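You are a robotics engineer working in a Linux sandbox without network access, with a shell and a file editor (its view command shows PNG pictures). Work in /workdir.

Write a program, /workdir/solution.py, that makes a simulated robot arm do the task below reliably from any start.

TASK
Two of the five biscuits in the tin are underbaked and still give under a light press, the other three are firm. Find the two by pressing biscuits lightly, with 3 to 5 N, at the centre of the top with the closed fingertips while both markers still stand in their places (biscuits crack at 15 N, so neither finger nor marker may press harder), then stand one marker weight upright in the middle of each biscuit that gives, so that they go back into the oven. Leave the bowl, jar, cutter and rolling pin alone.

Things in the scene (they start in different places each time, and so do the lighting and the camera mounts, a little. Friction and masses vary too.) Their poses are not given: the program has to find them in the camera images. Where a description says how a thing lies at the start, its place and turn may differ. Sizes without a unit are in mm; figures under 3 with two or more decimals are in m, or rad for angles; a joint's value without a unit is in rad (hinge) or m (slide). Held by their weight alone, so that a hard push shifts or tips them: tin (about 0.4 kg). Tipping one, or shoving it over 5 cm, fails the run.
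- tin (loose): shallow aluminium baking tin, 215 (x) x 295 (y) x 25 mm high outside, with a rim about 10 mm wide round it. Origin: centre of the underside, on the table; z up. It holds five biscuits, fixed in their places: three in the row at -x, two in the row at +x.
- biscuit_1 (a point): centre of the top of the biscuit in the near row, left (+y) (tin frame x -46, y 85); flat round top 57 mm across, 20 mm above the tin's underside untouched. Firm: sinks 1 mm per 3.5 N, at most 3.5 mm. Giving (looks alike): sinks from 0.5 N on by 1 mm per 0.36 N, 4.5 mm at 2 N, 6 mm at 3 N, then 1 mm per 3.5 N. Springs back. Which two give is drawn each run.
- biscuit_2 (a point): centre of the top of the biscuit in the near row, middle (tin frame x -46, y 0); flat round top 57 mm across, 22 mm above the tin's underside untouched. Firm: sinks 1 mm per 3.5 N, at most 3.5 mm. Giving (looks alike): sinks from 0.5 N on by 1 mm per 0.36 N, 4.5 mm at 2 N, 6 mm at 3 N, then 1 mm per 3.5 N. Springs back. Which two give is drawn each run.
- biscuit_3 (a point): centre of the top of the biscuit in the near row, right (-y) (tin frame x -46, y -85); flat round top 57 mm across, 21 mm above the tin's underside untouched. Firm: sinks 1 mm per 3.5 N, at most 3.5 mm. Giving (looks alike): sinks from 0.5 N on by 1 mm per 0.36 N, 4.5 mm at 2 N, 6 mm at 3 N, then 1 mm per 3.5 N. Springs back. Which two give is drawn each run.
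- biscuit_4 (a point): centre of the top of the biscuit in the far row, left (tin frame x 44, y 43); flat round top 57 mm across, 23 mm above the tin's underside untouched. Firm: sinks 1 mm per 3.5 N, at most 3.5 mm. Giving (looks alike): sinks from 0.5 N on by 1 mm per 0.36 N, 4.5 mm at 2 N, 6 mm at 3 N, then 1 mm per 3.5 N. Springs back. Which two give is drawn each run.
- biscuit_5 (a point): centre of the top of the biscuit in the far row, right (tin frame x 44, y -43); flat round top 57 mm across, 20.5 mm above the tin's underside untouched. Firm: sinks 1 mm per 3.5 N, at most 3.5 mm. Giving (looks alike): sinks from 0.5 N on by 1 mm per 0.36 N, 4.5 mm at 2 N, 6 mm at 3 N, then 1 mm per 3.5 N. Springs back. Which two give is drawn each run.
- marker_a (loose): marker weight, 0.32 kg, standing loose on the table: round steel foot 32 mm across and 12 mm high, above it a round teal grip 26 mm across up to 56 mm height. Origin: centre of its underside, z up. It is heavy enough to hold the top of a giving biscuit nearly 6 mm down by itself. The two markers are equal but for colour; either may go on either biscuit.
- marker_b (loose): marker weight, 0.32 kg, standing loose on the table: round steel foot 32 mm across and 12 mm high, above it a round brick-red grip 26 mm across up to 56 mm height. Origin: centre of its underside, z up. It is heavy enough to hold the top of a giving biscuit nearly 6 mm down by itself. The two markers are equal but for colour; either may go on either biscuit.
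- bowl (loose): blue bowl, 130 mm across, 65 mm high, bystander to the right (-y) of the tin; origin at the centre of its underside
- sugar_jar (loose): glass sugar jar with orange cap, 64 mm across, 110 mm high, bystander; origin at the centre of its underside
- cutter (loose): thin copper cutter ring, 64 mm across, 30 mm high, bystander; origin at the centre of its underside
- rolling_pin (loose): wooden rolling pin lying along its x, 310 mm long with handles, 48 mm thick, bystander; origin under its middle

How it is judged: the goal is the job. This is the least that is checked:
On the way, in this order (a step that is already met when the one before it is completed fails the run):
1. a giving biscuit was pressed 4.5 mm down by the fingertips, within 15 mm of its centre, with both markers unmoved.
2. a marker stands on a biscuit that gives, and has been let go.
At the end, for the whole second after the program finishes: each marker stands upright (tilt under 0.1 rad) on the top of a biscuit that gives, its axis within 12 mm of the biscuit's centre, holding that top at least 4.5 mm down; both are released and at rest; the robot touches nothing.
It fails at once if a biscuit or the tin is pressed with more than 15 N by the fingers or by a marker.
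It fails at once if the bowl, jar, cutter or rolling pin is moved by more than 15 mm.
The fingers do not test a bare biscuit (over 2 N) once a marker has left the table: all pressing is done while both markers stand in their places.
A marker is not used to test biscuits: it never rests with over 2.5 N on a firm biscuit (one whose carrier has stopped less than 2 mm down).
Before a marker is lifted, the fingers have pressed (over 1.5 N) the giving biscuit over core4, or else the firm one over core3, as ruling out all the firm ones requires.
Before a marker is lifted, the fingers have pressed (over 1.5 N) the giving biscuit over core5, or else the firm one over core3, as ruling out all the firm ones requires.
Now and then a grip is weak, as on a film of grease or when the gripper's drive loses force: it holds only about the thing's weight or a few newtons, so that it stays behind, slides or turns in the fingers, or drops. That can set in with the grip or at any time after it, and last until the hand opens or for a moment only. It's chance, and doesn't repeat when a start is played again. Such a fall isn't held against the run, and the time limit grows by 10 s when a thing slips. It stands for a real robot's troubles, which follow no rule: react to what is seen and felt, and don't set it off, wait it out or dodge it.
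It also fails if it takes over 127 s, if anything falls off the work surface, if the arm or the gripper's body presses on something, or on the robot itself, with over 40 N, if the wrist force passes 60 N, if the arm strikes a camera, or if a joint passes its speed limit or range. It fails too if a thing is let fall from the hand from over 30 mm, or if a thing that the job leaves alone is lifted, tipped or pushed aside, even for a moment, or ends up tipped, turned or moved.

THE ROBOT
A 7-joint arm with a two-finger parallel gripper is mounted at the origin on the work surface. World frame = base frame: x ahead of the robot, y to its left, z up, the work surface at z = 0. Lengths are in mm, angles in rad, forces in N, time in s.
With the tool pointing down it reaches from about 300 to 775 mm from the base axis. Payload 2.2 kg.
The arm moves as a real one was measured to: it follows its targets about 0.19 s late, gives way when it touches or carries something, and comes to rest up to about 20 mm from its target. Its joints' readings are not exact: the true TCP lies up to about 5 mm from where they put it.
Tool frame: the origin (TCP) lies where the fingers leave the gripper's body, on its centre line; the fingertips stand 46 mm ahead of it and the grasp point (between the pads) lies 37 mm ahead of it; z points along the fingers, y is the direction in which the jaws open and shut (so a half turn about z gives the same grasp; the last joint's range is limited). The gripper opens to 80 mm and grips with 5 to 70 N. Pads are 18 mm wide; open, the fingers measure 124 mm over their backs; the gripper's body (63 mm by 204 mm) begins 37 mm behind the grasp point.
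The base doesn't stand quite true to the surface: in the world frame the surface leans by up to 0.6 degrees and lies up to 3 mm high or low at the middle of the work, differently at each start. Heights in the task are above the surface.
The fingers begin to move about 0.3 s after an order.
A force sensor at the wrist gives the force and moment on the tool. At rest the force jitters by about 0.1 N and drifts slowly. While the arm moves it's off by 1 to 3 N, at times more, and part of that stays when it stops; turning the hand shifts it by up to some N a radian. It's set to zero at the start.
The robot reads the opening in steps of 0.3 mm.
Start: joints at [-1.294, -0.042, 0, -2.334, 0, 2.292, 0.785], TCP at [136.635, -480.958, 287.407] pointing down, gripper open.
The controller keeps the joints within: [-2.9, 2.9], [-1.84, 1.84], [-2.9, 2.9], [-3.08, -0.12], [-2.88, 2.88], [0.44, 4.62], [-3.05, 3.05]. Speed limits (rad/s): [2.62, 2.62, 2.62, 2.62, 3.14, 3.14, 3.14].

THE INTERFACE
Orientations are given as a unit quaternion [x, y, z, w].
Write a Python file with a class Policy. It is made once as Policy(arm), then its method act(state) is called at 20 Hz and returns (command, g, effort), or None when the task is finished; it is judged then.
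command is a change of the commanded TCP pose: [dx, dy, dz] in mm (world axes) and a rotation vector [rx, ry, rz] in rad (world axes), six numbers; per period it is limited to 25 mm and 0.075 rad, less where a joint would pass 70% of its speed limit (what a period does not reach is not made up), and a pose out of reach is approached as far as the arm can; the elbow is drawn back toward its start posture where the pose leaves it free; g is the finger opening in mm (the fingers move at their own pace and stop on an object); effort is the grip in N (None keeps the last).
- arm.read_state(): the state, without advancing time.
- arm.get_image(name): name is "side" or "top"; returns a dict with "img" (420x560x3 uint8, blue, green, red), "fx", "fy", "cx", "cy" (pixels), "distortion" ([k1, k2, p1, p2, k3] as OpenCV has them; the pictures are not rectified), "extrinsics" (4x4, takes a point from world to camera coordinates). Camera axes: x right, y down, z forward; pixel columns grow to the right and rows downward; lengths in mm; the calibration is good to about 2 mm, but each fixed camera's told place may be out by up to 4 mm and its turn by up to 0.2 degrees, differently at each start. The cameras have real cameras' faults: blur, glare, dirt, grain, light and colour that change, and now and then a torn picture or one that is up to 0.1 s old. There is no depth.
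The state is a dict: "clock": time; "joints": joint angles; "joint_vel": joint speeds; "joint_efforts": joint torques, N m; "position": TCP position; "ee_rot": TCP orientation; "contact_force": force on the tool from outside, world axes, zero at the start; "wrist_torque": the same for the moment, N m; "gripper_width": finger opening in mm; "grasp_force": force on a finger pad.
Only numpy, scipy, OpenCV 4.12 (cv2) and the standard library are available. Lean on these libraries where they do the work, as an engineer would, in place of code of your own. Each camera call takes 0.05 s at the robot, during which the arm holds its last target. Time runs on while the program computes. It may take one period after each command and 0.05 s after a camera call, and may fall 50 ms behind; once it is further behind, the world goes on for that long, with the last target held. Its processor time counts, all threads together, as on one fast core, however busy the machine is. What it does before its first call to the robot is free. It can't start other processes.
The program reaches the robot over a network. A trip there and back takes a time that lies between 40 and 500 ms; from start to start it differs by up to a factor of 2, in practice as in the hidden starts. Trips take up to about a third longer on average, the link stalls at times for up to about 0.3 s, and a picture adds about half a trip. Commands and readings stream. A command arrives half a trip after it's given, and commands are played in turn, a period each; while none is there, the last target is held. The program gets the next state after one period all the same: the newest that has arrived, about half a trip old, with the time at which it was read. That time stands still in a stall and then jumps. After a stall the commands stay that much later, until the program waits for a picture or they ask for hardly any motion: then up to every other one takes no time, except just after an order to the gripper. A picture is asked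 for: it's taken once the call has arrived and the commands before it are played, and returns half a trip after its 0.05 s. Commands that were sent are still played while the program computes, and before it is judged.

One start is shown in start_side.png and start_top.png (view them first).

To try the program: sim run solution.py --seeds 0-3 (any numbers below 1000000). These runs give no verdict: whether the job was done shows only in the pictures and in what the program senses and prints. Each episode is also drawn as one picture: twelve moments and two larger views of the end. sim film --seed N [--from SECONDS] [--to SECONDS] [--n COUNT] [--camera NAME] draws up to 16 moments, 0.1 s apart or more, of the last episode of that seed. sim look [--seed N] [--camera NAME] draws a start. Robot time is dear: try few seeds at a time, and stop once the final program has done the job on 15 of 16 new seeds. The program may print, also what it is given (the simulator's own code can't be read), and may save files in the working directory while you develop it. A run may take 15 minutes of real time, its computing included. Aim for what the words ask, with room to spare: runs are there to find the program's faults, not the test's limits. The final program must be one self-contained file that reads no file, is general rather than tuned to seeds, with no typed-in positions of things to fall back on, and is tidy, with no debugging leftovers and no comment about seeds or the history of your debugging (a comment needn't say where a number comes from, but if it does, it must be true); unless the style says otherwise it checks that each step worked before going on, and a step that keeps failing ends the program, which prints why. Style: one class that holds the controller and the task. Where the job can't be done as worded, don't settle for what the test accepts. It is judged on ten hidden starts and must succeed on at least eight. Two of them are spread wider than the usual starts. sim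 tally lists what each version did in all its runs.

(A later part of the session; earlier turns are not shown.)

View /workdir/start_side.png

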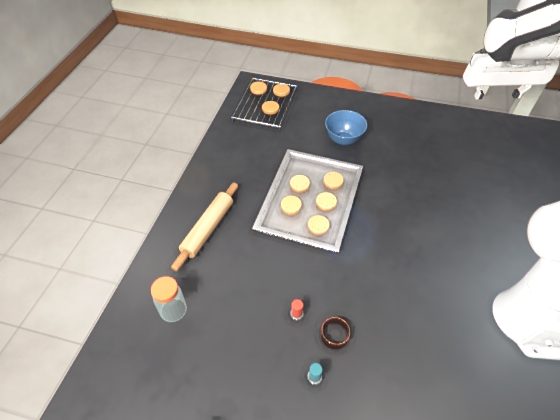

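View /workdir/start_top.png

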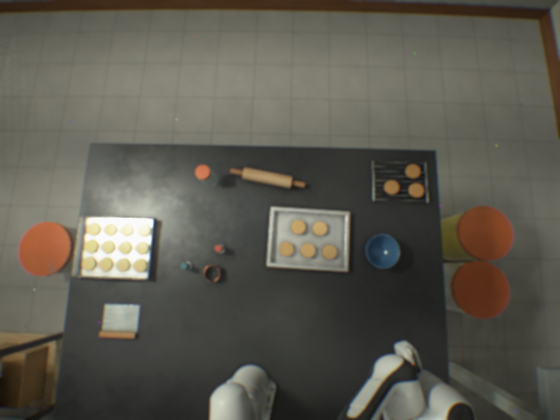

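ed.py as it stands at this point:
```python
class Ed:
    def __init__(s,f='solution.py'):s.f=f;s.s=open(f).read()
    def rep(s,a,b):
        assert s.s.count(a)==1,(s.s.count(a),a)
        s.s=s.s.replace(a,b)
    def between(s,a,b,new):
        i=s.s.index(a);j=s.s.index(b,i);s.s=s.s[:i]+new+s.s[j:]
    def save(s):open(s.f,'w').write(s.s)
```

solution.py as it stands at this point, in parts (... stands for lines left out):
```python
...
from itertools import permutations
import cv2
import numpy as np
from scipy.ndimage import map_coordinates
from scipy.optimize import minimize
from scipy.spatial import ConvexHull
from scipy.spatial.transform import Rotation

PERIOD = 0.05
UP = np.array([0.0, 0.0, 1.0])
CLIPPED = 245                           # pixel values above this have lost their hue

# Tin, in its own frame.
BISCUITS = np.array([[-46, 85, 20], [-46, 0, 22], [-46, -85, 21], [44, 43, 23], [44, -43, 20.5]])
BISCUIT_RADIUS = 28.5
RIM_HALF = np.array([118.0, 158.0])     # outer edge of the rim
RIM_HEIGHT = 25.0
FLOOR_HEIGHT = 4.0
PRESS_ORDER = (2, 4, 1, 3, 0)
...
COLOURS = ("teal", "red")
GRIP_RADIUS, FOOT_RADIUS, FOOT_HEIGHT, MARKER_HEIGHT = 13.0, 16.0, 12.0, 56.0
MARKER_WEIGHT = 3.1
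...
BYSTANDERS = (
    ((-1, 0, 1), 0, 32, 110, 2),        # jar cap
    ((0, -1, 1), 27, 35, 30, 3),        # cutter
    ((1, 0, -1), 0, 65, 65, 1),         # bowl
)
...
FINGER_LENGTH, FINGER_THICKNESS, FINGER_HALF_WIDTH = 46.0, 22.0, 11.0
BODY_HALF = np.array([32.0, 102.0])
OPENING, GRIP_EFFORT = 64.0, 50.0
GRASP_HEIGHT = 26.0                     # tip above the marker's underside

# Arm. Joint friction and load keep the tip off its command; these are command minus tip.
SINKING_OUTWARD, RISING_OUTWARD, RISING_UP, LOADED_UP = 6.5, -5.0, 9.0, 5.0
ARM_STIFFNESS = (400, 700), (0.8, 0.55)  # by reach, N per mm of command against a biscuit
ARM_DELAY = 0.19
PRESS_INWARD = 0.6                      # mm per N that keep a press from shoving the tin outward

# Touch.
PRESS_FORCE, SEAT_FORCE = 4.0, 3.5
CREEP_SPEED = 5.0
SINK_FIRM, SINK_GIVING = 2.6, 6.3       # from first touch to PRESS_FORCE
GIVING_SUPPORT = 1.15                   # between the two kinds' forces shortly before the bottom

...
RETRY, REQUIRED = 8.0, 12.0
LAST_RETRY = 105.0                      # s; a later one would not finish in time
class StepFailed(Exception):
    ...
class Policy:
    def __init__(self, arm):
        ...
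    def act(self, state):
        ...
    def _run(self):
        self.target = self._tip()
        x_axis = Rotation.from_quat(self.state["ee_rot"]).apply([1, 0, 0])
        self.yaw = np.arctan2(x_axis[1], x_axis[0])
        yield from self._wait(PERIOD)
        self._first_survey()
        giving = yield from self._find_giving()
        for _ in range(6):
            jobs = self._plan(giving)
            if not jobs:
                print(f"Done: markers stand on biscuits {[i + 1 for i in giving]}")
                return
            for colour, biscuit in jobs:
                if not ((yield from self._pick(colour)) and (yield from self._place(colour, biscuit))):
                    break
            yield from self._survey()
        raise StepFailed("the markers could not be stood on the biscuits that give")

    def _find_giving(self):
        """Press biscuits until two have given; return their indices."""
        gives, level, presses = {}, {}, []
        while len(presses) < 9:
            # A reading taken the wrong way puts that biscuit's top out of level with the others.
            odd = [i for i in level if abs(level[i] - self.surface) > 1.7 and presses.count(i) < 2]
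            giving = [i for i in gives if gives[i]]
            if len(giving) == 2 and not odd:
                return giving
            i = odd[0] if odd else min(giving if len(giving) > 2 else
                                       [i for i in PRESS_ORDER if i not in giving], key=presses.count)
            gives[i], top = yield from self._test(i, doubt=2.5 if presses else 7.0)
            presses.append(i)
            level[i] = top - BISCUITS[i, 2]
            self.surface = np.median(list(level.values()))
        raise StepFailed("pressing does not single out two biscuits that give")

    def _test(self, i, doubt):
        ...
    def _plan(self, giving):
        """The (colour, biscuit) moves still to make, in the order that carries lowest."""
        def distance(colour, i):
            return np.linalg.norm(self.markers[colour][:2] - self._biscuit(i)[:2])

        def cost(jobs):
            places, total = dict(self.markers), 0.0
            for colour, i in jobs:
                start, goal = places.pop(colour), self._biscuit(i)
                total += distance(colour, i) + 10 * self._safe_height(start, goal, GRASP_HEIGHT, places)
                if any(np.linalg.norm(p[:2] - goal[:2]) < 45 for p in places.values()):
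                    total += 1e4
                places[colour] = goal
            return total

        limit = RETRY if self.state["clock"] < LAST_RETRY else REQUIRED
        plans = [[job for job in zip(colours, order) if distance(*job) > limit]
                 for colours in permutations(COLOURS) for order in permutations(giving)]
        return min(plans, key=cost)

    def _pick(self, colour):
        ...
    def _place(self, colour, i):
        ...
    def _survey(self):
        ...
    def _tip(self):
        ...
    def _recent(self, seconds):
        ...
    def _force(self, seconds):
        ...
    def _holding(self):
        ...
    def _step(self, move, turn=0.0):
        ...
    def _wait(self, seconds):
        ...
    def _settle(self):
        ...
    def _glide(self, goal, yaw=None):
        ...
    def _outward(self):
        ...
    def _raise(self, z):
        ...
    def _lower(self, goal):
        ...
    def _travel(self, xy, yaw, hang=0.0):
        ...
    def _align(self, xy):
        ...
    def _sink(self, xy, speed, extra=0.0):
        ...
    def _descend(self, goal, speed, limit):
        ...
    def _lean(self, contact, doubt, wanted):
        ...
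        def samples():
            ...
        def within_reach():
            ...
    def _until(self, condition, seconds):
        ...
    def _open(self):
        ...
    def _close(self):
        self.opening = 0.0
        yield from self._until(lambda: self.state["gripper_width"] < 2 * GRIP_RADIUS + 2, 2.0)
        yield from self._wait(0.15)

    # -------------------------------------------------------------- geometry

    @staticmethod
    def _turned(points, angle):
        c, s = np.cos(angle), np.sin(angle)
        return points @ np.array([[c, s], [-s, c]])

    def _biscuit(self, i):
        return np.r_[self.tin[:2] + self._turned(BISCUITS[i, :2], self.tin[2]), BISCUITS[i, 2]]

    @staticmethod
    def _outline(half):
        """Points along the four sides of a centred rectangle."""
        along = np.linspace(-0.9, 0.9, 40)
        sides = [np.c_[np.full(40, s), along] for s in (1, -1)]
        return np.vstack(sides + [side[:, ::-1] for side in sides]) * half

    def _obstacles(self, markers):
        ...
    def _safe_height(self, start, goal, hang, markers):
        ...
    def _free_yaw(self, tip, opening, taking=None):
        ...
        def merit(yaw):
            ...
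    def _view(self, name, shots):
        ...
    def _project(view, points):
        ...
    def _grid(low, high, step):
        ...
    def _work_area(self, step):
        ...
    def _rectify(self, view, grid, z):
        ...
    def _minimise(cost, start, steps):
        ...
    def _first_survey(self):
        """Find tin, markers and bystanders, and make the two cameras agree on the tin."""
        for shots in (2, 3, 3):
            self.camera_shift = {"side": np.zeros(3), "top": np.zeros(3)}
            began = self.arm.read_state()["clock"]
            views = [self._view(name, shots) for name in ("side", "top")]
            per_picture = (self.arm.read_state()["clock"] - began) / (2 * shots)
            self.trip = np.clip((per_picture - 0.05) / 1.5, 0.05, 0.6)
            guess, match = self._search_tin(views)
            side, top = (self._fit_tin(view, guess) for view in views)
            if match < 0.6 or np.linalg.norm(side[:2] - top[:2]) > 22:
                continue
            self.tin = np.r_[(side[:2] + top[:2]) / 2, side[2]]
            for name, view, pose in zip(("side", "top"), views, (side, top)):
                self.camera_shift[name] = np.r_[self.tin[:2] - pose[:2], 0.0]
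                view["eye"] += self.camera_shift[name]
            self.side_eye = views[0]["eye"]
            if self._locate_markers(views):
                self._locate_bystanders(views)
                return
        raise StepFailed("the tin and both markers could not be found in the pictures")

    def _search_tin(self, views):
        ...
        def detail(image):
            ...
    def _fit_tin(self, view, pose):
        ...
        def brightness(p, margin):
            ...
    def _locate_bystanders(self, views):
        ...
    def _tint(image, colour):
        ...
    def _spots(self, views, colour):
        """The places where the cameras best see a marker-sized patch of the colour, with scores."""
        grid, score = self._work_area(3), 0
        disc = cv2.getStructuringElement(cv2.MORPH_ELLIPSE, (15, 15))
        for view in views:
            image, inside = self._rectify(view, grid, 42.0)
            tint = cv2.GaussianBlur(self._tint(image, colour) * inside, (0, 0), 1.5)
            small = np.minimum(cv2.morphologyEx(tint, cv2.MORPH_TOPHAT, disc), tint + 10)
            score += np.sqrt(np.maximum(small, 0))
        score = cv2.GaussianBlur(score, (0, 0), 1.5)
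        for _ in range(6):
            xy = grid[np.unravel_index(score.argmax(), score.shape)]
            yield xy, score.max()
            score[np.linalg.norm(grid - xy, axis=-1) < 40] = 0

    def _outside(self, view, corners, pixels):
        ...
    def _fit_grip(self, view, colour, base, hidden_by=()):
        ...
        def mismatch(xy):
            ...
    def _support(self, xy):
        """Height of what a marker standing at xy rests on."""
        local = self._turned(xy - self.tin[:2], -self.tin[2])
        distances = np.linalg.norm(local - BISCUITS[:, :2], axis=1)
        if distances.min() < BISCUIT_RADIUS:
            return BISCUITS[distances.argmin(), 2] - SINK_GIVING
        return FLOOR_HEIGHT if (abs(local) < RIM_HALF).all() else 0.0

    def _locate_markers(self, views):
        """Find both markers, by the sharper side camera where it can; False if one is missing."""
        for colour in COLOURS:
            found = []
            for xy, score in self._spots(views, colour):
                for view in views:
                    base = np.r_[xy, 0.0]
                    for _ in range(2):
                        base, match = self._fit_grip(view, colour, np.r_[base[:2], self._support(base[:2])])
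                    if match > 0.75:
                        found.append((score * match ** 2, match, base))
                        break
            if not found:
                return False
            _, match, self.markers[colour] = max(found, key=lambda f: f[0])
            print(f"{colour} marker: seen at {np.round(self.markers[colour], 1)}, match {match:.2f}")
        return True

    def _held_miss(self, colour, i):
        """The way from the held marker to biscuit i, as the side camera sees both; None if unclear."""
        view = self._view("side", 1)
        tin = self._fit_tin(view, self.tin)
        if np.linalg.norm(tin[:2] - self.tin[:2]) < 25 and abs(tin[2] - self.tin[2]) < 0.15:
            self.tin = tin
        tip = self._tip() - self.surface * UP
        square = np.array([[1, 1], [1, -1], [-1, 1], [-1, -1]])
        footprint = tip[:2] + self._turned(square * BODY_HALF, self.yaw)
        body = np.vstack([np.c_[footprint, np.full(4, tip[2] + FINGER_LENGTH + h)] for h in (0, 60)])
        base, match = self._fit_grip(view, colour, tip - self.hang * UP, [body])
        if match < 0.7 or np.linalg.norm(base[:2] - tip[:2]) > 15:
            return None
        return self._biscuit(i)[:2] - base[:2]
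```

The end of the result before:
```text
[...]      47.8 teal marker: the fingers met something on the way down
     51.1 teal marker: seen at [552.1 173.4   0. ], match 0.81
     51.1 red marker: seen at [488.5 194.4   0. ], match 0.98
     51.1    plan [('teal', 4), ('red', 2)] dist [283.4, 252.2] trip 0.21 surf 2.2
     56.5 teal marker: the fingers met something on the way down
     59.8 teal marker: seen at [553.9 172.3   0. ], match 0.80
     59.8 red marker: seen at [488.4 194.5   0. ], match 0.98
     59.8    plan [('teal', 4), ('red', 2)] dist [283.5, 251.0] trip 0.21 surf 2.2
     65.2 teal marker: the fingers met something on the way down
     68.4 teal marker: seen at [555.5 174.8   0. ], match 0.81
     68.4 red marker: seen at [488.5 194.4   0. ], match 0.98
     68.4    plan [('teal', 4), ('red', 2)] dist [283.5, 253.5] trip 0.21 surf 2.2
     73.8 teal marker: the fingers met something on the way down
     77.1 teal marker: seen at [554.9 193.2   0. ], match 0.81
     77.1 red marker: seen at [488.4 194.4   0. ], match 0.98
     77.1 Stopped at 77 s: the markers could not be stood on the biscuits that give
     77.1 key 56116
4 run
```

```bash
cd /workdir; cat > p7.py <<'E'
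import pickle,glob,numpy as np
for f in sorted(glob.glob('data/r*.pkl')):
    L=pickle.load(open(f,'rb'))['L'];t=np.array([l[0]['clock'] for l in L]);G=np.array([l[0]['grasp_force'] for l in L]);W=np.array([l[0]['gripper_width'] for l in L])
    h=(W>23)&(W<26.9)&(G>3);e=np.diff(np.r_[0,h,0]);out=[]
    for a,b in zip(np.where(e>0)[0],np.where(e<0)[0]):
        if b-a<8:continue
        low=np.where(G[a+1:b-2]<44)[0]
        out.append('%.1fs'%(t[b-1]-t[a])+(' WEAK %.2f-%.2f %d'%(t[a+1+low[0]]-t[a],t[a+1+low[-1]]-t[a],G[a+1+low].min()) if len(low) else ''))
    print(f,out)
E
python3 p7.py
```

View /workdir/pics/film_26_10.png

```bash
cd /workdir; ls -t pics | head -5
```

```text
data/r55198.pkl ['4.0s WEAK 0.19-3.91 20', '12.6s', '12.3s']
data/r55285.pkl ['13.2s', '12.5s']
data/r55700.pkl ['21.2s', '13.0s', '11.9s']
data/r56066.pkl ['3.9s']
data/r56116.pkl ['2.9s']
data/r56135.pkl ['13.9s', '13.2s']
data/r56503.pkl ['12.5s', '13.1s', '11.8s', '11.0s']
data/r56724.pkl ['4.2s WEAK 0.20-4.05 11', '12.5s', '12.6s']
data/r57172.pkl ['3.2s']
data/r57412.pkl ['11.5s', '12.1s']
data/r57588.pkl ['12.0s', '12.7s']
data/r57622.pkl ['12.3s', '4.2s WEAK 0.20-4.13 7', '13.4s']
data/r57738.pkl ['12.0s', '12.6s']
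data/r57986.pkl ['3.6s', '11.0s', '9.5s']
```

```text
The path /workdir/pics/film_26_10.png does not exist. Please provide a valid path.
```

```text
film_34_13.png
film_34_12.png
film_34_11.png
film_34_10.png
film_30_9.png
```

```bash
cd /workdir; cat > t7.py <<'E'
import pickle,glob,io,contextlib
from solution import *
np.set_printoptions(precision=1,suppress=True,linewidth=200)
class Arm:
    def __init__(s,d):s.d=d;s.n=0
    def get_image(s,n):s.n+=1;return s.d[n][s.n%2]
    def read_state(s):return{'clock':s.n*.5}
E=[]
for f in sorted(glob.glob('data/g*.pkl')):
    p=Policy(Arm(pickle.load(open(f,'rb'))))
    with contextlib.redirect_stdout(io.StringIO()):
        p._first_survey();M=dict(p.markers);V=[p._view(n,2) for n in('side','top')];out=[]
        for c in COLOURS:
            out.append(np.array(sorted([s*max(p._fit_grip(v,c,np.r_[xy,0.])[1] for v in V)**2 for xy,s in p._spots(V,c)])[-2:]))
        for c in COLOURS:
          for cut in(-3,-12):
            row=int(p._project(V[0],M[c]+56*UP)[1])+cut+6
            ok=p._locate_markers([dict(V[0],img=V[0]['img'][:row].copy()),V[1]]) if c==max(M,key=lambda k:p._project(V[0],M[k])[1]) else None
            if ok is not None:out.append((c,cut,(p.markers[c]-M[c])[:2] if ok else 'FAIL'))
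    print(*out)
E
python3 t7.py
```

```text
[ 4.3 13.2] [ 6.6 17.6] ('red', -3, array([-0.2,  1.7])) ('red', -12, array([-3.2,  9. ]))
[ 1.3 12.7] [ 4.5 17. ] ('teal', -3, array([-0.4,  1.1])) ('teal', -12, array([ 2.7, 11.1]))
[ 3.1 13.5] [ 3.5 17.4] ('teal', -3, array([-0.9,  1.3])) ('teal', -12, array([ 3.6, 13.2]))
[ 3.1 13.4] [ 2.9 18.7] ('teal', -3, array([-0.9,  1.5])) ('teal', -12, array([-0. ,  6.7]))
[ 3.4 14.6] [ 3.5 15.1] ('teal', -3, array([-0.8,  0.9])) ('teal', -12, array([2.4, 9. ]))
[ 1.9 12. ] [ 2.1 16.9] ('teal', -3, array([-0.8,  1.5])) ('teal', -12, array([ 3.6, 10.3]))
[ 3.1 15.2] [ 4.5 17.3] ('red', -3, array([ 0.4, -0.3])) ('red', -12, array([-1.6,  9.4]))
[ 2.2 15.2] [ 4.5 15.7] ('red', -3, array([ 0.4, -2. ])) ('red', -12, array([0.9, 9.6]))
[ 2.4 13.4] [ 4.2 14.8] ('red', -3, array([ 0.6, -0.9])) ('red', -12, array([-1.3,  8.9]))
[ 2.4 14.1] [ 4.9 15.3] ('red', -3, array([ 0.2, -0.5])) ('red', -12, array([ 0.8, -0.4]))
[ 1. 11.] [ 5.2 16.7] ('red', -3, array([-0.5,  1.7])) ('red', -12, array([-1.4,  9.6]))
[ 1.7 12.3] [3.6 9. ] ('red', -3, array([ 0.4, -1.5])) ('red', -12, 'FAIL')
[ 4.  12.3] [ 4.3 17.2] ('teal', -3, array([-1.4,  2.4])) ('teal', -12, array([2.9, 4.6]))
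[ 3.6 12.7] [ 4.7 15.8] ('teal', -3, array([0.3, 0.4])) ('teal', -12, array([ 0.9, 10.4]))
```

```bash
cd /workdir; python3 - <<'E'
from ed import Ed
e=Ed()
e.between("    def _locate_markers","    def _held_miss",'''    def _fit_standing(self, view, colour, xy):
        """Fit a marker that stands near xy on whatever is there; return base and match."""
        for _ in range(2):
            base, match = self._fit_grip(view, colour, np.r_[xy, self._support(xy)])
            xy = base[:2]
        return base, match

    def _locate_markers(self, views):
        """Find both markers, by the sharper side camera where it can; False if one is missing."""
        fits = {}
        for colour in COLOURS:
            best = 4.5
            for xy, score in self._spots(views, colour):
                if score > best and np.linalg.norm(xy) < REACH:
                    pair = [self._fit_standing(view, colour, xy) for view in views]
                    match = max(m for _, m in pair)
                    if match > GOOD_MATCH and score * match ** 2 > best:
                        best, fits[colour] = score * match ** 2, pair
        if len(fits) < len(COLOURS):
            return False
        # Blur and colour fringes bias the top camera; a marker that both see tells by how much.
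        top_bias = np.zeros(3)
        for (side, side_match), (top, top_match) in fits.values():
            if min(side_match, top_match) > GOOD_MATCH:
                top_bias[:2] = (top - side)[:2]
        for colour, ((side, side_match), (top, _)) in fits.items():
            self.markers[colour] = side if side_match > GOOD_MATCH else top - top_bias
        return True

''')
e.rep("match < 0.7 or","match < GOOD_MATCH or")
e.rep("CLIPPED = 245                           # pixel values above this have lost their hue\n","")
e.rep("# Hand.\n","# Pictures.\nCLIPPED = 245                           # pixel values above this have lost their hue\nGOOD_MATCH = 0.75                       # correlation of a marker's silhouette with its colour\n\n# Hand.\n")
e.rep("ARM_DELAY = 0.19\n","ARM_DELAY = 0.19\nREACH = 775.0\n")
e.rep('''            side, top = (self._fit_tin(view, guess) for view in views)
            if match < 0.6 or np.linalg.norm(side[:2] - top[:2]) > 22:
                continue
''','''            if match < 0.6:
                continue
            side, top = (self._fit_tin(view, guess) for view in views)
            if np.linalg.norm(side[:2] - top[:2]) > 20:
                top = side              # more than calibration explains: trust the sharper camera
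''')
e.between("        for _ in range(6):\n            jobs","    def _find_giving",'''        failed_picks = 0
        for _ in range(6):
            jobs = self._plan(giving)
            if not jobs:
                for colour in COLOURS:
                    miss, i = min((self._distance(colour, i), i) for i in giving)
                    print(f"Done: {colour} marker stands on biscuit {i + 1}, {miss:.1f} mm off centre")
                return
            for colour, i in jobs:
                if not (yield from self._pick(colour)):
                    failed_picks += 1
                    break
                failed_picks = 0
                if not (yield from self._place(colour, i)):
                    break
            yield from self._survey()
            if failed_picks == 2:
                raise StepFailed(f"the {colour} marker cannot be picked up; it may have fallen over")
        raise StepFailed("the markers could not be stood on the biscuits that give")

''')
e.rep('''        def distance(colour, i):
            return np.linalg.norm(self.markers[colour][:2] - self._biscuit(i)[:2])

''','')
e.rep("total += distance(colour, i)","total += self._distance(colour, i)")
e.rep("if distance(*job) >","if self._distance(*job) >")
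e.rep('''    @staticmethod
    def _outline''','''    def _distance(self, colour, i):
        return np.linalg.norm(self.markers[colour][:2] - self._biscuit(i)[:2])

    @staticmethod
    def _outline''')
e.rep("Policy._test","") if "Policy._test" in e.s else None
e.save()
E
python3 t7.py | cut -c25-; cat solution.py | sed -n 1,420p
```

```text
('red', -3, array([-0.2,  1.7])) ('red', -12, array([-2.1,  2.9]))
('teal', -3, array([-0.4,  1.1])) ('teal', -12, 'FAIL')
('teal', -3, array([-0.9,  1.3])) ('teal', -12, array([1.3, 0.6]))
('teal', -3, array([-0.9,  1.5])) ('teal', -12, array([-0.6, -0.5]))
('teal', -3, array([-0.8,  0.9])) ('teal', -12, array([-1.1,  0.6]))
('teal', -3, array([-0.8,  1.5])) ('teal', -12, 'FAIL')
('red', -3, array([ 0.4, -0.3])) ('red', -12, array([-1.8,  2.3]))
('red', -3, array([ 0.4, -2. ])) ('red', -12, array([-1.2,  1.4]))
('red', -3, array([ 0.6, -0.9])) ('red', -12, array([-2.5,  3.5]))
('red', -3, array([ 0.2, -0.5])) ('red', -12, array([ 0.8, -0.4]))
red', -3, array([-0.5,  1.7])) ('red', -12, array([-2.6,  4.7]))
red', -3, array([ 0.4, -1.5])) ('red', -12, 'FAIL')
('teal', -3, array([-1.4,  2.4])) ('teal', -12, array([ 0.2, -4. ]))
('teal', -3, array([0.3, 0.4])) ('teal', -12, array([-2.8,  0.3]))
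"""Find the two giving biscuits by touch and stand a marker weight on each.

Lengths are in mm, angles in rad, forces in N. The point that is steered is the
"tip", midway between the fingertips. The task is a generator that yields one
command per control period.
"""
from itertools import permutations

import cv2
import numpy as np
from scipy.ndimage import map_coordinates
from scipy.optimize import minimize
from scipy.spatial import ConvexHull
from scipy.spatial.transform import Rotation

PERIOD = 0.05
UP = np.array([0.0, 0.0, 1.0])

# Tin, in its own frame.
BISCUITS = np.array([[-46, 85, 20], [-46, 0, 22], [-46, -85, 21], [44, 43, 23], [44, -43, 20.5]])
BISCUIT_RADIUS = 28.5
RIM_HALF = np.array([118.0, 158.0])     # outer edge of the rim
RIM_HEIGHT = 25.0
FLOOR_HEIGHT = 4.0
PRESS_ORDER = (2, 4, 1, 3, 0)

# Markers.
COLOURS = ("teal", "red")
GRIP_RADIUS, FOOT_RADIUS, FOOT_HEIGHT, MARKER_HEIGHT = 13.0, 16.0, 12.0, 56.0
MARKER_WEIGHT = 3.1

# Bystanders as coloured rings: BGR weights, inner and outer radius, height, and
# how many of the best matches are kept clear of.
BYSTANDERS = (
    ((-1, 0, 1), 0, 32, 110, 2),        # jar cap
    ((0, -1, 1), 27, 35, 30, 3),        # cutter
    ((1, 0, -1), 0, 65, 65, 1),         # bowl
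)

# Pictures.
CLIPPED = 245                           # pixel values above this have lost their hue
GOOD_MATCH = 0.75                       # correlation of a marker's silhouette with its colour

# Hand.
FINGER_LENGTH, FINGER_THICKNESS, FINGER_HALF_WIDTH = 46.0, 22.0, 11.0
BODY_HALF = np.array([32.0, 102.0])
OPENING, GRIP_EFFORT = 64.0, 50.0
GRASP_HEIGHT = 26.0                     # tip above the marker's underside

# Arm. Joint friction and load keep the tip off its command; these are command minus tip.
SINKING_OUTWARD, RISING_OUTWARD, RISING_UP, LOADED_UP = 6.5, -5.0, 9.0, 5.0
ARM_STIFFNESS = (400, 700), (0.8, 0.55)  # by reach, N per mm of command against a biscuit
ARM_DELAY = 0.19
REACH = 775.0
PRESS_INWARD = 0.6                      # mm per N that keep a press from shoving the tin outward

# Touch.
PRESS_FORCE, SEAT_FORCE = 4.0, 3.5
CREEP_SPEED = 5.0
SINK_FIRM, SINK_GIVING = 2.6, 6.3       # from first touch to PRESS_FORCE
GIVING_SUPPORT = 1.15                   # between the two kinds' forces shortly before the bottom

# Marker to biscuit centre: worth another try, and required.
RETRY, REQUIRED = 8.0, 12.0
LAST_RETRY = 105.0                      # s; a later one would not finish in time


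class StepFailed(Exception):
    """A step kept failing; the message says why."""


class Policy:
    def __init__(self, arm):
        self.arm = arm
        self.state = None
        self.history = []               # (clock, tip, vertical force), one per fresh state
        self.stale = 0                  # periods since the last fresh state
        self.target = None              # commanded tip position
        self.yaw = None                 # commanded heading of the tool's x axis
        self.played = 0.0               # clock at which the last glide will have shown in the state
        self.at_bottom = False          # whether the hand rests at the end of a way down
        self.opening = 0.0
        self.hang = GRASP_HEIGHT        # tip above the underside of the held marker
        self.trip = 0.4                 # network round trip
        self.camera_shift = {"side": np.zeros(3), "top": np.zeros(3)}
        self.side_eye = None
        self.tin = None                 # x, y, yaw
        self.surface = 0.0              # height of the table as the arm reads it
        self.bystanders = []            # (xy, radius, height)
        self.markers = {}               # colour -> centre of the underside
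        self.task = self._run()

    def act(self, state):
        self.state = state
        self.stale += 1
        if not self.history or state["clock"] > self.history[-1][0]:
            self.history.append((state["clock"], self._tip(), state["contact_force"][2]))
            self.stale = 0
        try:
            return next(self.task, None)
        except StepFailed as failure:
            print(f"Stopped at {state['clock']:.0f} s: {failure}")
            return None

    # ------------------------------------------------------------------ task

    def _run(self):
        self.target = self._tip()
        x_axis = Rotation.from_quat(self.state["ee_rot"]).apply([1, 0, 0])
        self.yaw = np.arctan2(x_axis[1], x_axis[0])
        yield from self._wait(PERIOD)
        self._first_survey()
        giving = yield from self._find_giving()
        failed_picks = 0
        for _ in range(6):
            jobs = self._plan(giving)
            if not jobs:
                for colour in COLOURS:
                    miss, i = min((self._distance(colour, i), i) for i in giving)
                    print(f"Done: {colour} marker stands on biscuit {i + 1}, {miss:.1f} mm off centre")
                return
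            for colour, i in jobs:
                if not (yield from self._pick(colour)):
                    failed_picks += 1
                    break
                failed_picks = 0
                if not (yield from self._place(colour, i)):
                    break
            yield from self._survey()
            if failed_picks == 2:
                raise StepFailed(f"the {colour} marker cannot be picked up; it may have fallen over")
        raise StepFailed("the markers could not be stood on the biscuits that give")

    def _find_giving(self):
        """Press biscuits until two have given; return their indices."""
        gives, level, presses = {}, {}, []
        while len(presses) < 9:
            # A reading taken the wrong way puts that biscuit's top out of level with the others.
            odd = [i for i in level if abs(level[i] - self.surface) > 1.7 and presses.count(i) < 2]
            giving = [i for i in gives if gives[i]]
            if len(giving) == 2 and not odd:
                return giving
            i = odd[0] if odd else min(giving if len(giving) > 2 else
                                       [i for i in PRESS_ORDER if i not in giving], key=presses.count)
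            gives[i], top = yield from self._test(i, doubt=2.5 if presses else 7.0)
            presses.append(i)
            level[i] = top - BISCUITS[i, 2]
            self.surface = np.median(list(level.values()))
        raise StepFailed("pressing does not single out two biscuits that give")

    def _test(self, i, doubt):
        """Press one biscuit, its height known to `doubt`; return whether it gives and its top."""
        top = self._biscuit(i) + self.surface * UP
        for _ in range(3):
            yield from self._travel(top[:2], self._free_yaw(top - SINK_GIVING * UP, 0.0))
            yield from self._lower(top + (doubt + 5) * UP)
            height, force = yield from self._lean(top, doubt, PRESS_FORCE)
            bottom = self._tip()
            # A few mm above the lowest point a giving biscuit already pushes back
            # with about 2 N, while a firm one has hardly been touched.
            support = force[(height > 1.2) & (height < 3.6)]
            support = support.mean() if len(support) else np.nan
            pressed, off_centre = force[-5:].mean(), np.linalg.norm(bottom[:2] - top[:2])
            print(f"biscuit {i + 1}: pressed with {pressed:.1f} N, "
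                  f"{support:.1f} N on the way, {off_centre:.1f} mm off centre")
            if pressed > 3 and abs(support - GIVING_SUPPORT) > 0.2 and off_centre < 7:
                gives = support > GIVING_SUPPORT
                return gives, bottom[2] + (SINK_GIVING if gives else SINK_FIRM)
        raise StepFailed(f"biscuit {i + 1} gave no clear reading")

    def _plan(self, giving):
        """The (colour, biscuit) moves still to make, in the order that carries lowest."""
        def cost(jobs):
            places, total = dict(self.markers), 0.0
            for colour, i in jobs:
                start, goal = places.pop(colour), self._biscuit(i)
                total += self._distance(colour, i) + 10 * self._safe_height(start, goal, GRASP_HEIGHT, places)
                if any(np.linalg.norm(p[:2] - goal[:2]) < 45 for p in places.values()):
                    total += 1e4
                places[colour] = goal
            return total

        limit = RETRY if self.state["clock"] < LAST_RETRY else REQUIRED
        plans = [[job for job in zip(colours, order) if self._distance(*job) > limit]
                 for colours in permutations(COLOURS) for order in permutations(giving)]
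        return min(plans, key=cost)

    def _pick(self, colour):
        """Grip a marker and lift it; False if it did not come along."""
        grasp = self.markers[colour] + (self.surface + GRASP_HEIGHT) * UP
        yield from self._raise(self.surface + RIM_HEIGHT + 15)     # opening on a biscuit would drag the tin
        self.opening = OPENING
        yield from self._travel(grasp[:2], self._free_yaw(grasp, OPENING, colour))
        del self.markers[colour]
        yield from self._lower(grasp + (MARKER_HEIGHT - GRASP_HEIGHT + 6) * UP)
        for _ in range(3):
            if not (yield from self._descend(grasp, 25.0, 4.0)):
                print(f"{colour} marker: the fingers met something on the way down")
                return False
            yield from self._align(grasp[:2])
            self.hang = GRASP_HEIGHT + self._tip()[2] - grasp[2]
            unloaded = self._force(1.2)
            yield from self._close()
            if not self._holding():
                print(f"{colour} marker: the fingers closed to {self.state['gripper_width']:.0f} mm")
                return False
            yield from self._raise(self._tip()[2] + 10 + LOADED_UP)
            yield from self._settle()
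            weight, squeeze = unloaded - self._force(0.3), self.state["grasp_force"]
            print(f"{colour} marker: {weight:.1f} N of weight felt, {squeeze:.0f} N on the pads")
            if self._holding() and weight > 0.7 * MARKER_WEIGHT and squeeze > GRIP_EFFORT / 2:
                return True
            yield from self._lower(np.r_[grasp[:2], self._tip()[2]])
            yield from self._descend(grasp, 15.0, 2.5)
            yield from self._open()
        return False

    def _place(self, colour, i):
        """Carry the held marker to a biscuit and let it go there; False if it slipped."""
        top = self._biscuit(i)
        touching = top + (self.surface + self.hang) * UP
        yaw = self._free_yaw(touching - SINK_GIVING * UP, OPENING)
        yield from self._travel(top[:2], yaw, self.hang + LOADED_UP)
        yield from self._lower(np.r_[top[:2], self.target[2]])
        hovering = yield from self._descend(touching + (LOADED_UP + 6) * UP, 18.0, 2.2)
        if not (hovering and self._holding()):
            print(f"{colour} marker: " + ("slid down in" if self._holding() else "lost from") + " the fingers")
            return False
        miss = self._held_miss(colour, i)
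        if miss is None:
            print(f"{colour} marker: not seen in the hand, set down by the arm's reading")
        else:
            touching[:2] = self._tip()[:2] + miss
            yield from self._glide(self.target + np.r_[miss, 0.0])
        _, force = yield from self._lean(touching, 3.0, SEAT_FORCE)
        seated = self._holding() and force[-5:].mean() > 0.7 * MARKER_WEIGHT
        print(f"{colour} marker: " + ("set down on" if seated else "slipped over") + f" biscuit {i + 1}")
        yield from self._open()
        self.markers[colour] = self._biscuit(i) - SINK_GIVING * UP
        return seated

    def _survey(self):
        """Let go, move the arm out of both cameras' way and find tin and markers again."""
        yield from self._open()
        yield from self._raise(self.surface + 110)
        bearing = np.arctan2(self.tin[1], self.tin[0]) - 0.55
        yield from self._glide(np.array([470 * np.cos(bearing), 470 * np.sin(bearing), 150.0]), 1.2)
        yield from self._wait(0.2)
        for shots in (1, 3, 3):
            views = [self._view("side", shots), self._view("top", 1)]
            self.tin = self._fit_tin(views[0], self.tin)
            if self._locate_markers(views):
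                return
        raise StepFailed("a marker cannot be seen standing")

    # ---------------------------------------------------------------- motion

    def _tip(self):
        return self.state["position"] + Rotation.from_quat(self.state["ee_rot"]).apply(FINGER_LENGTH * UP)

    def _recent(self, seconds):
        return [h for h in self.history[-60:] if h[0] >= self.history[-1][0] - seconds]

    def _force(self, seconds):
        return np.mean([h[2] for h in self._recent(seconds)])

    def _holding(self):
        return abs(self.state["gripper_width"] - 2 * GRIP_RADIUS) < 7

    def _step(self, move, turn=0.0):
        self.target = self.target + move
        self.yaw += turn
        yield np.r_[move, 0.0, 0.0, turn], self.opening, GRIP_EFFORT

    def _wait(self, seconds):
        end = self.state["clock"] + seconds
        while self.state["clock"] < end:
            yield from self._step(np.zeros(3))

    def _settle(self):
        """Wait until the commands sent have been played and the arm is still."""
        yield from self._wait(self.trip + 0.3)
        for _ in range(20):
            tips = [h[1] for h in self._recent(0.12)]
            if len(tips) > 1 and np.ptp(tips, axis=0).max() < 0.4:
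                return
            yield from self._step(np.zeros(3))

    def _glide(self, goal, yaw=None):
        """Move the command smoothly along a straight line."""
        move = goal - self.target
        turn = 0.0 if yaw is None else yaw - self.yaw
        length = np.linalg.norm(move)
        duration = max(np.sqrt(length) / 12, length / 280, abs(turn) / 0.92)
        phase = np.linspace(0, np.pi, int(duration / PERIOD) + 2)
        for share in np.diff(-np.cos(phase)) / 2:
            yield from self._step(share * move, share * turn)
        self.played = self.state["clock"] + self.trip + 0.45

    def _outward(self):
        return np.r_[self.target[:2], 0.0] / np.linalg.norm(self.target[:2])

    def _raise(self, z):
        """Go straight up until the tip is at least at z."""
        if self.at_bottom:
            # Take up the joints' friction first, so that the tip leaves without a sideways drag.
            self.at_bottom = False
            lag, outward = self.target - self._tip(), self._outward()
            yield from self._glide(self.target + (RISING_OUTWARD - lag @ outward) * outward + (RISING_UP - lag[2]) * UP)
        if self.target[2] < z + RISING_UP:
            yield from self._glide(np.r_[self.target[:2], z + RISING_UP])

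    def _lower(self, goal):
        """Glide to a point from which the tip will go on downward."""
        yield from self._glide(goal + SINKING_OUTWARD * self._outward())

    def _travel(self, xy, yaw, hang=0.0):
        """Go to a point above xy, over everything on the way, with `hang` of load below the tip."""
        z = self.surface + self._safe_height(self.target, xy, hang, self.markers)
        yield from self._raise(z)
        yield from self._glide(np.r_[xy, z + RISING_UP], yaw)

    def _align(self, xy):
        """Take out the error with which the arm has come to rest."""
        for _ in range(3):
            error = xy - self._tip()[:2]
            if np.linalg.norm(error) < 2.5:
                return
            yield from self._glide(self.target + np.r_[error, 0.0])
            yield from self._settle()

    def _sink(self, xy, speed, extra=0.0):
        """One period of going down while steering the tip over xy; holds still in a stall."""
        error = (xy - self._tip()[:2]) * (self.state["clock"] > self.played)
        velocity = np.r_[np.clip(0.7 * error, -4, 4), -speed]
        yield from self._step(velocity * PERIOD * (self.stale < 2) + extra)

    def _descend(self, goal, speed, limit):
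        """Go down to goal and come to rest; False if held up by about `limit` of force."""
        free = np.median([h[2] for h in self._recent(0.8)])
        self.at_bottom = True
        while True:
            while self.target[2] > goal[2] and self._force(0.12) - free < limit:
                yield from self._sink(goal[:2], speed)
            yield from self._settle()
            if self._force(0.12) - free > 0.8 * limit:
                return False
            if self.target[2] <= goal[2]:
                return True

    def _lean(self, contact, doubt, wanted):
        """Creep down onto a point, its height known to `doubt`, and stay at the wanted force.

        Returns the samples taken: height above the final one, and force.
        """
        first = len(self.history) - len(self._recent(0.3))

        def samples():
            z, force = np.array([(h[1][2], h[2]) for h in self.history[first:]]).T
            free = (z > contact[2] + doubt - 1) | (np.arange(len(z)) < 12)
            return z, force - np.median(force[free])

        def within_reach():
            return self._tip()[2] > contact[2] - doubt - SINK_GIVING - 3

        # The commands still on their way will add the rest of the force.
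        stiffness = np.interp(np.linalg.norm(contact[:2]), *ARM_STIFFNESS)
        stop_at = max(wanted - stiffness * CREEP_SPEED * (self.trip + ARM_DELAY), 2.1)
        drawn_in = 0.0
        self.at_bottom = True
        for _ in range(5):
            while (force := samples()[1][-3:].mean()) < stop_at and within_reach():
                touching = force > 0.8 and self._tip()[2] < contact[2] + doubt
                draw = touching * min(0.12, PRESS_INWARD * wanted - drawn_in)
                drawn_in += draw
                yield from self._sink(self._tip()[:2] if touching else contact[:2], CREEP_SPEED, -draw * self._outward())
            yield from self._settle()
            force = samples()[1][-5:].mean()
            if force > wanted - 0.7 or not within_reach():
                break
            if force > stop_at - 0.3:
                yield from self._glide(self.target - (wanted - force) / stiffness * UP)
                yield from self._wait(0.1)
        z, force = samples()
        return z - z[-1], force

    def _until(self, condition, seconds):
        end = self.state["clock"] + seconds
        while not condition() and self.state["clock"] < end:
            yield from self._step(np.zeros(3))

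    def _open(self):
        self.opening = OPENING
        yield from self._until(lambda: self.state["gripper_width"] > OPENING - 15, 3.0)
        if self.state["gripper_width"] <= OPENING - 15:
            raise StepFailed("the fingers do not open")

    def _close(self):
        self.opening = 0.0
        yield from self._until(lambda: self.state["gripper_width"] < 2 * GRIP_RADIUS + 2, 2.0)
        yield from self._wait(0.15)

    # -------------------------------------------------------------- geometry

    @staticmethod
    def _turned(points, angle):
        c, s = np.cos(angle), np.sin(angle)
        return points @ np.array([[c, s], [-s, c]])

    def _biscuit(self, i):
        return np.r_[self.tin[:2] + self._turned(BISCUITS[i, :2], self.tin[2]), BISCUITS[i, 2]]

    def _distance(self, colour, i):
        return np.linalg.norm(self.markers[colour][:2] - self._biscuit(i)[:2])

    @staticmethod
    def _outline(half):
        """Points along the four sides of a centred rectangle."""
        along = np.linspace(-0.9, 0.9, 40)
        sides = [np.c_[np.full(40, s), along] for s in (1, -1)]
```

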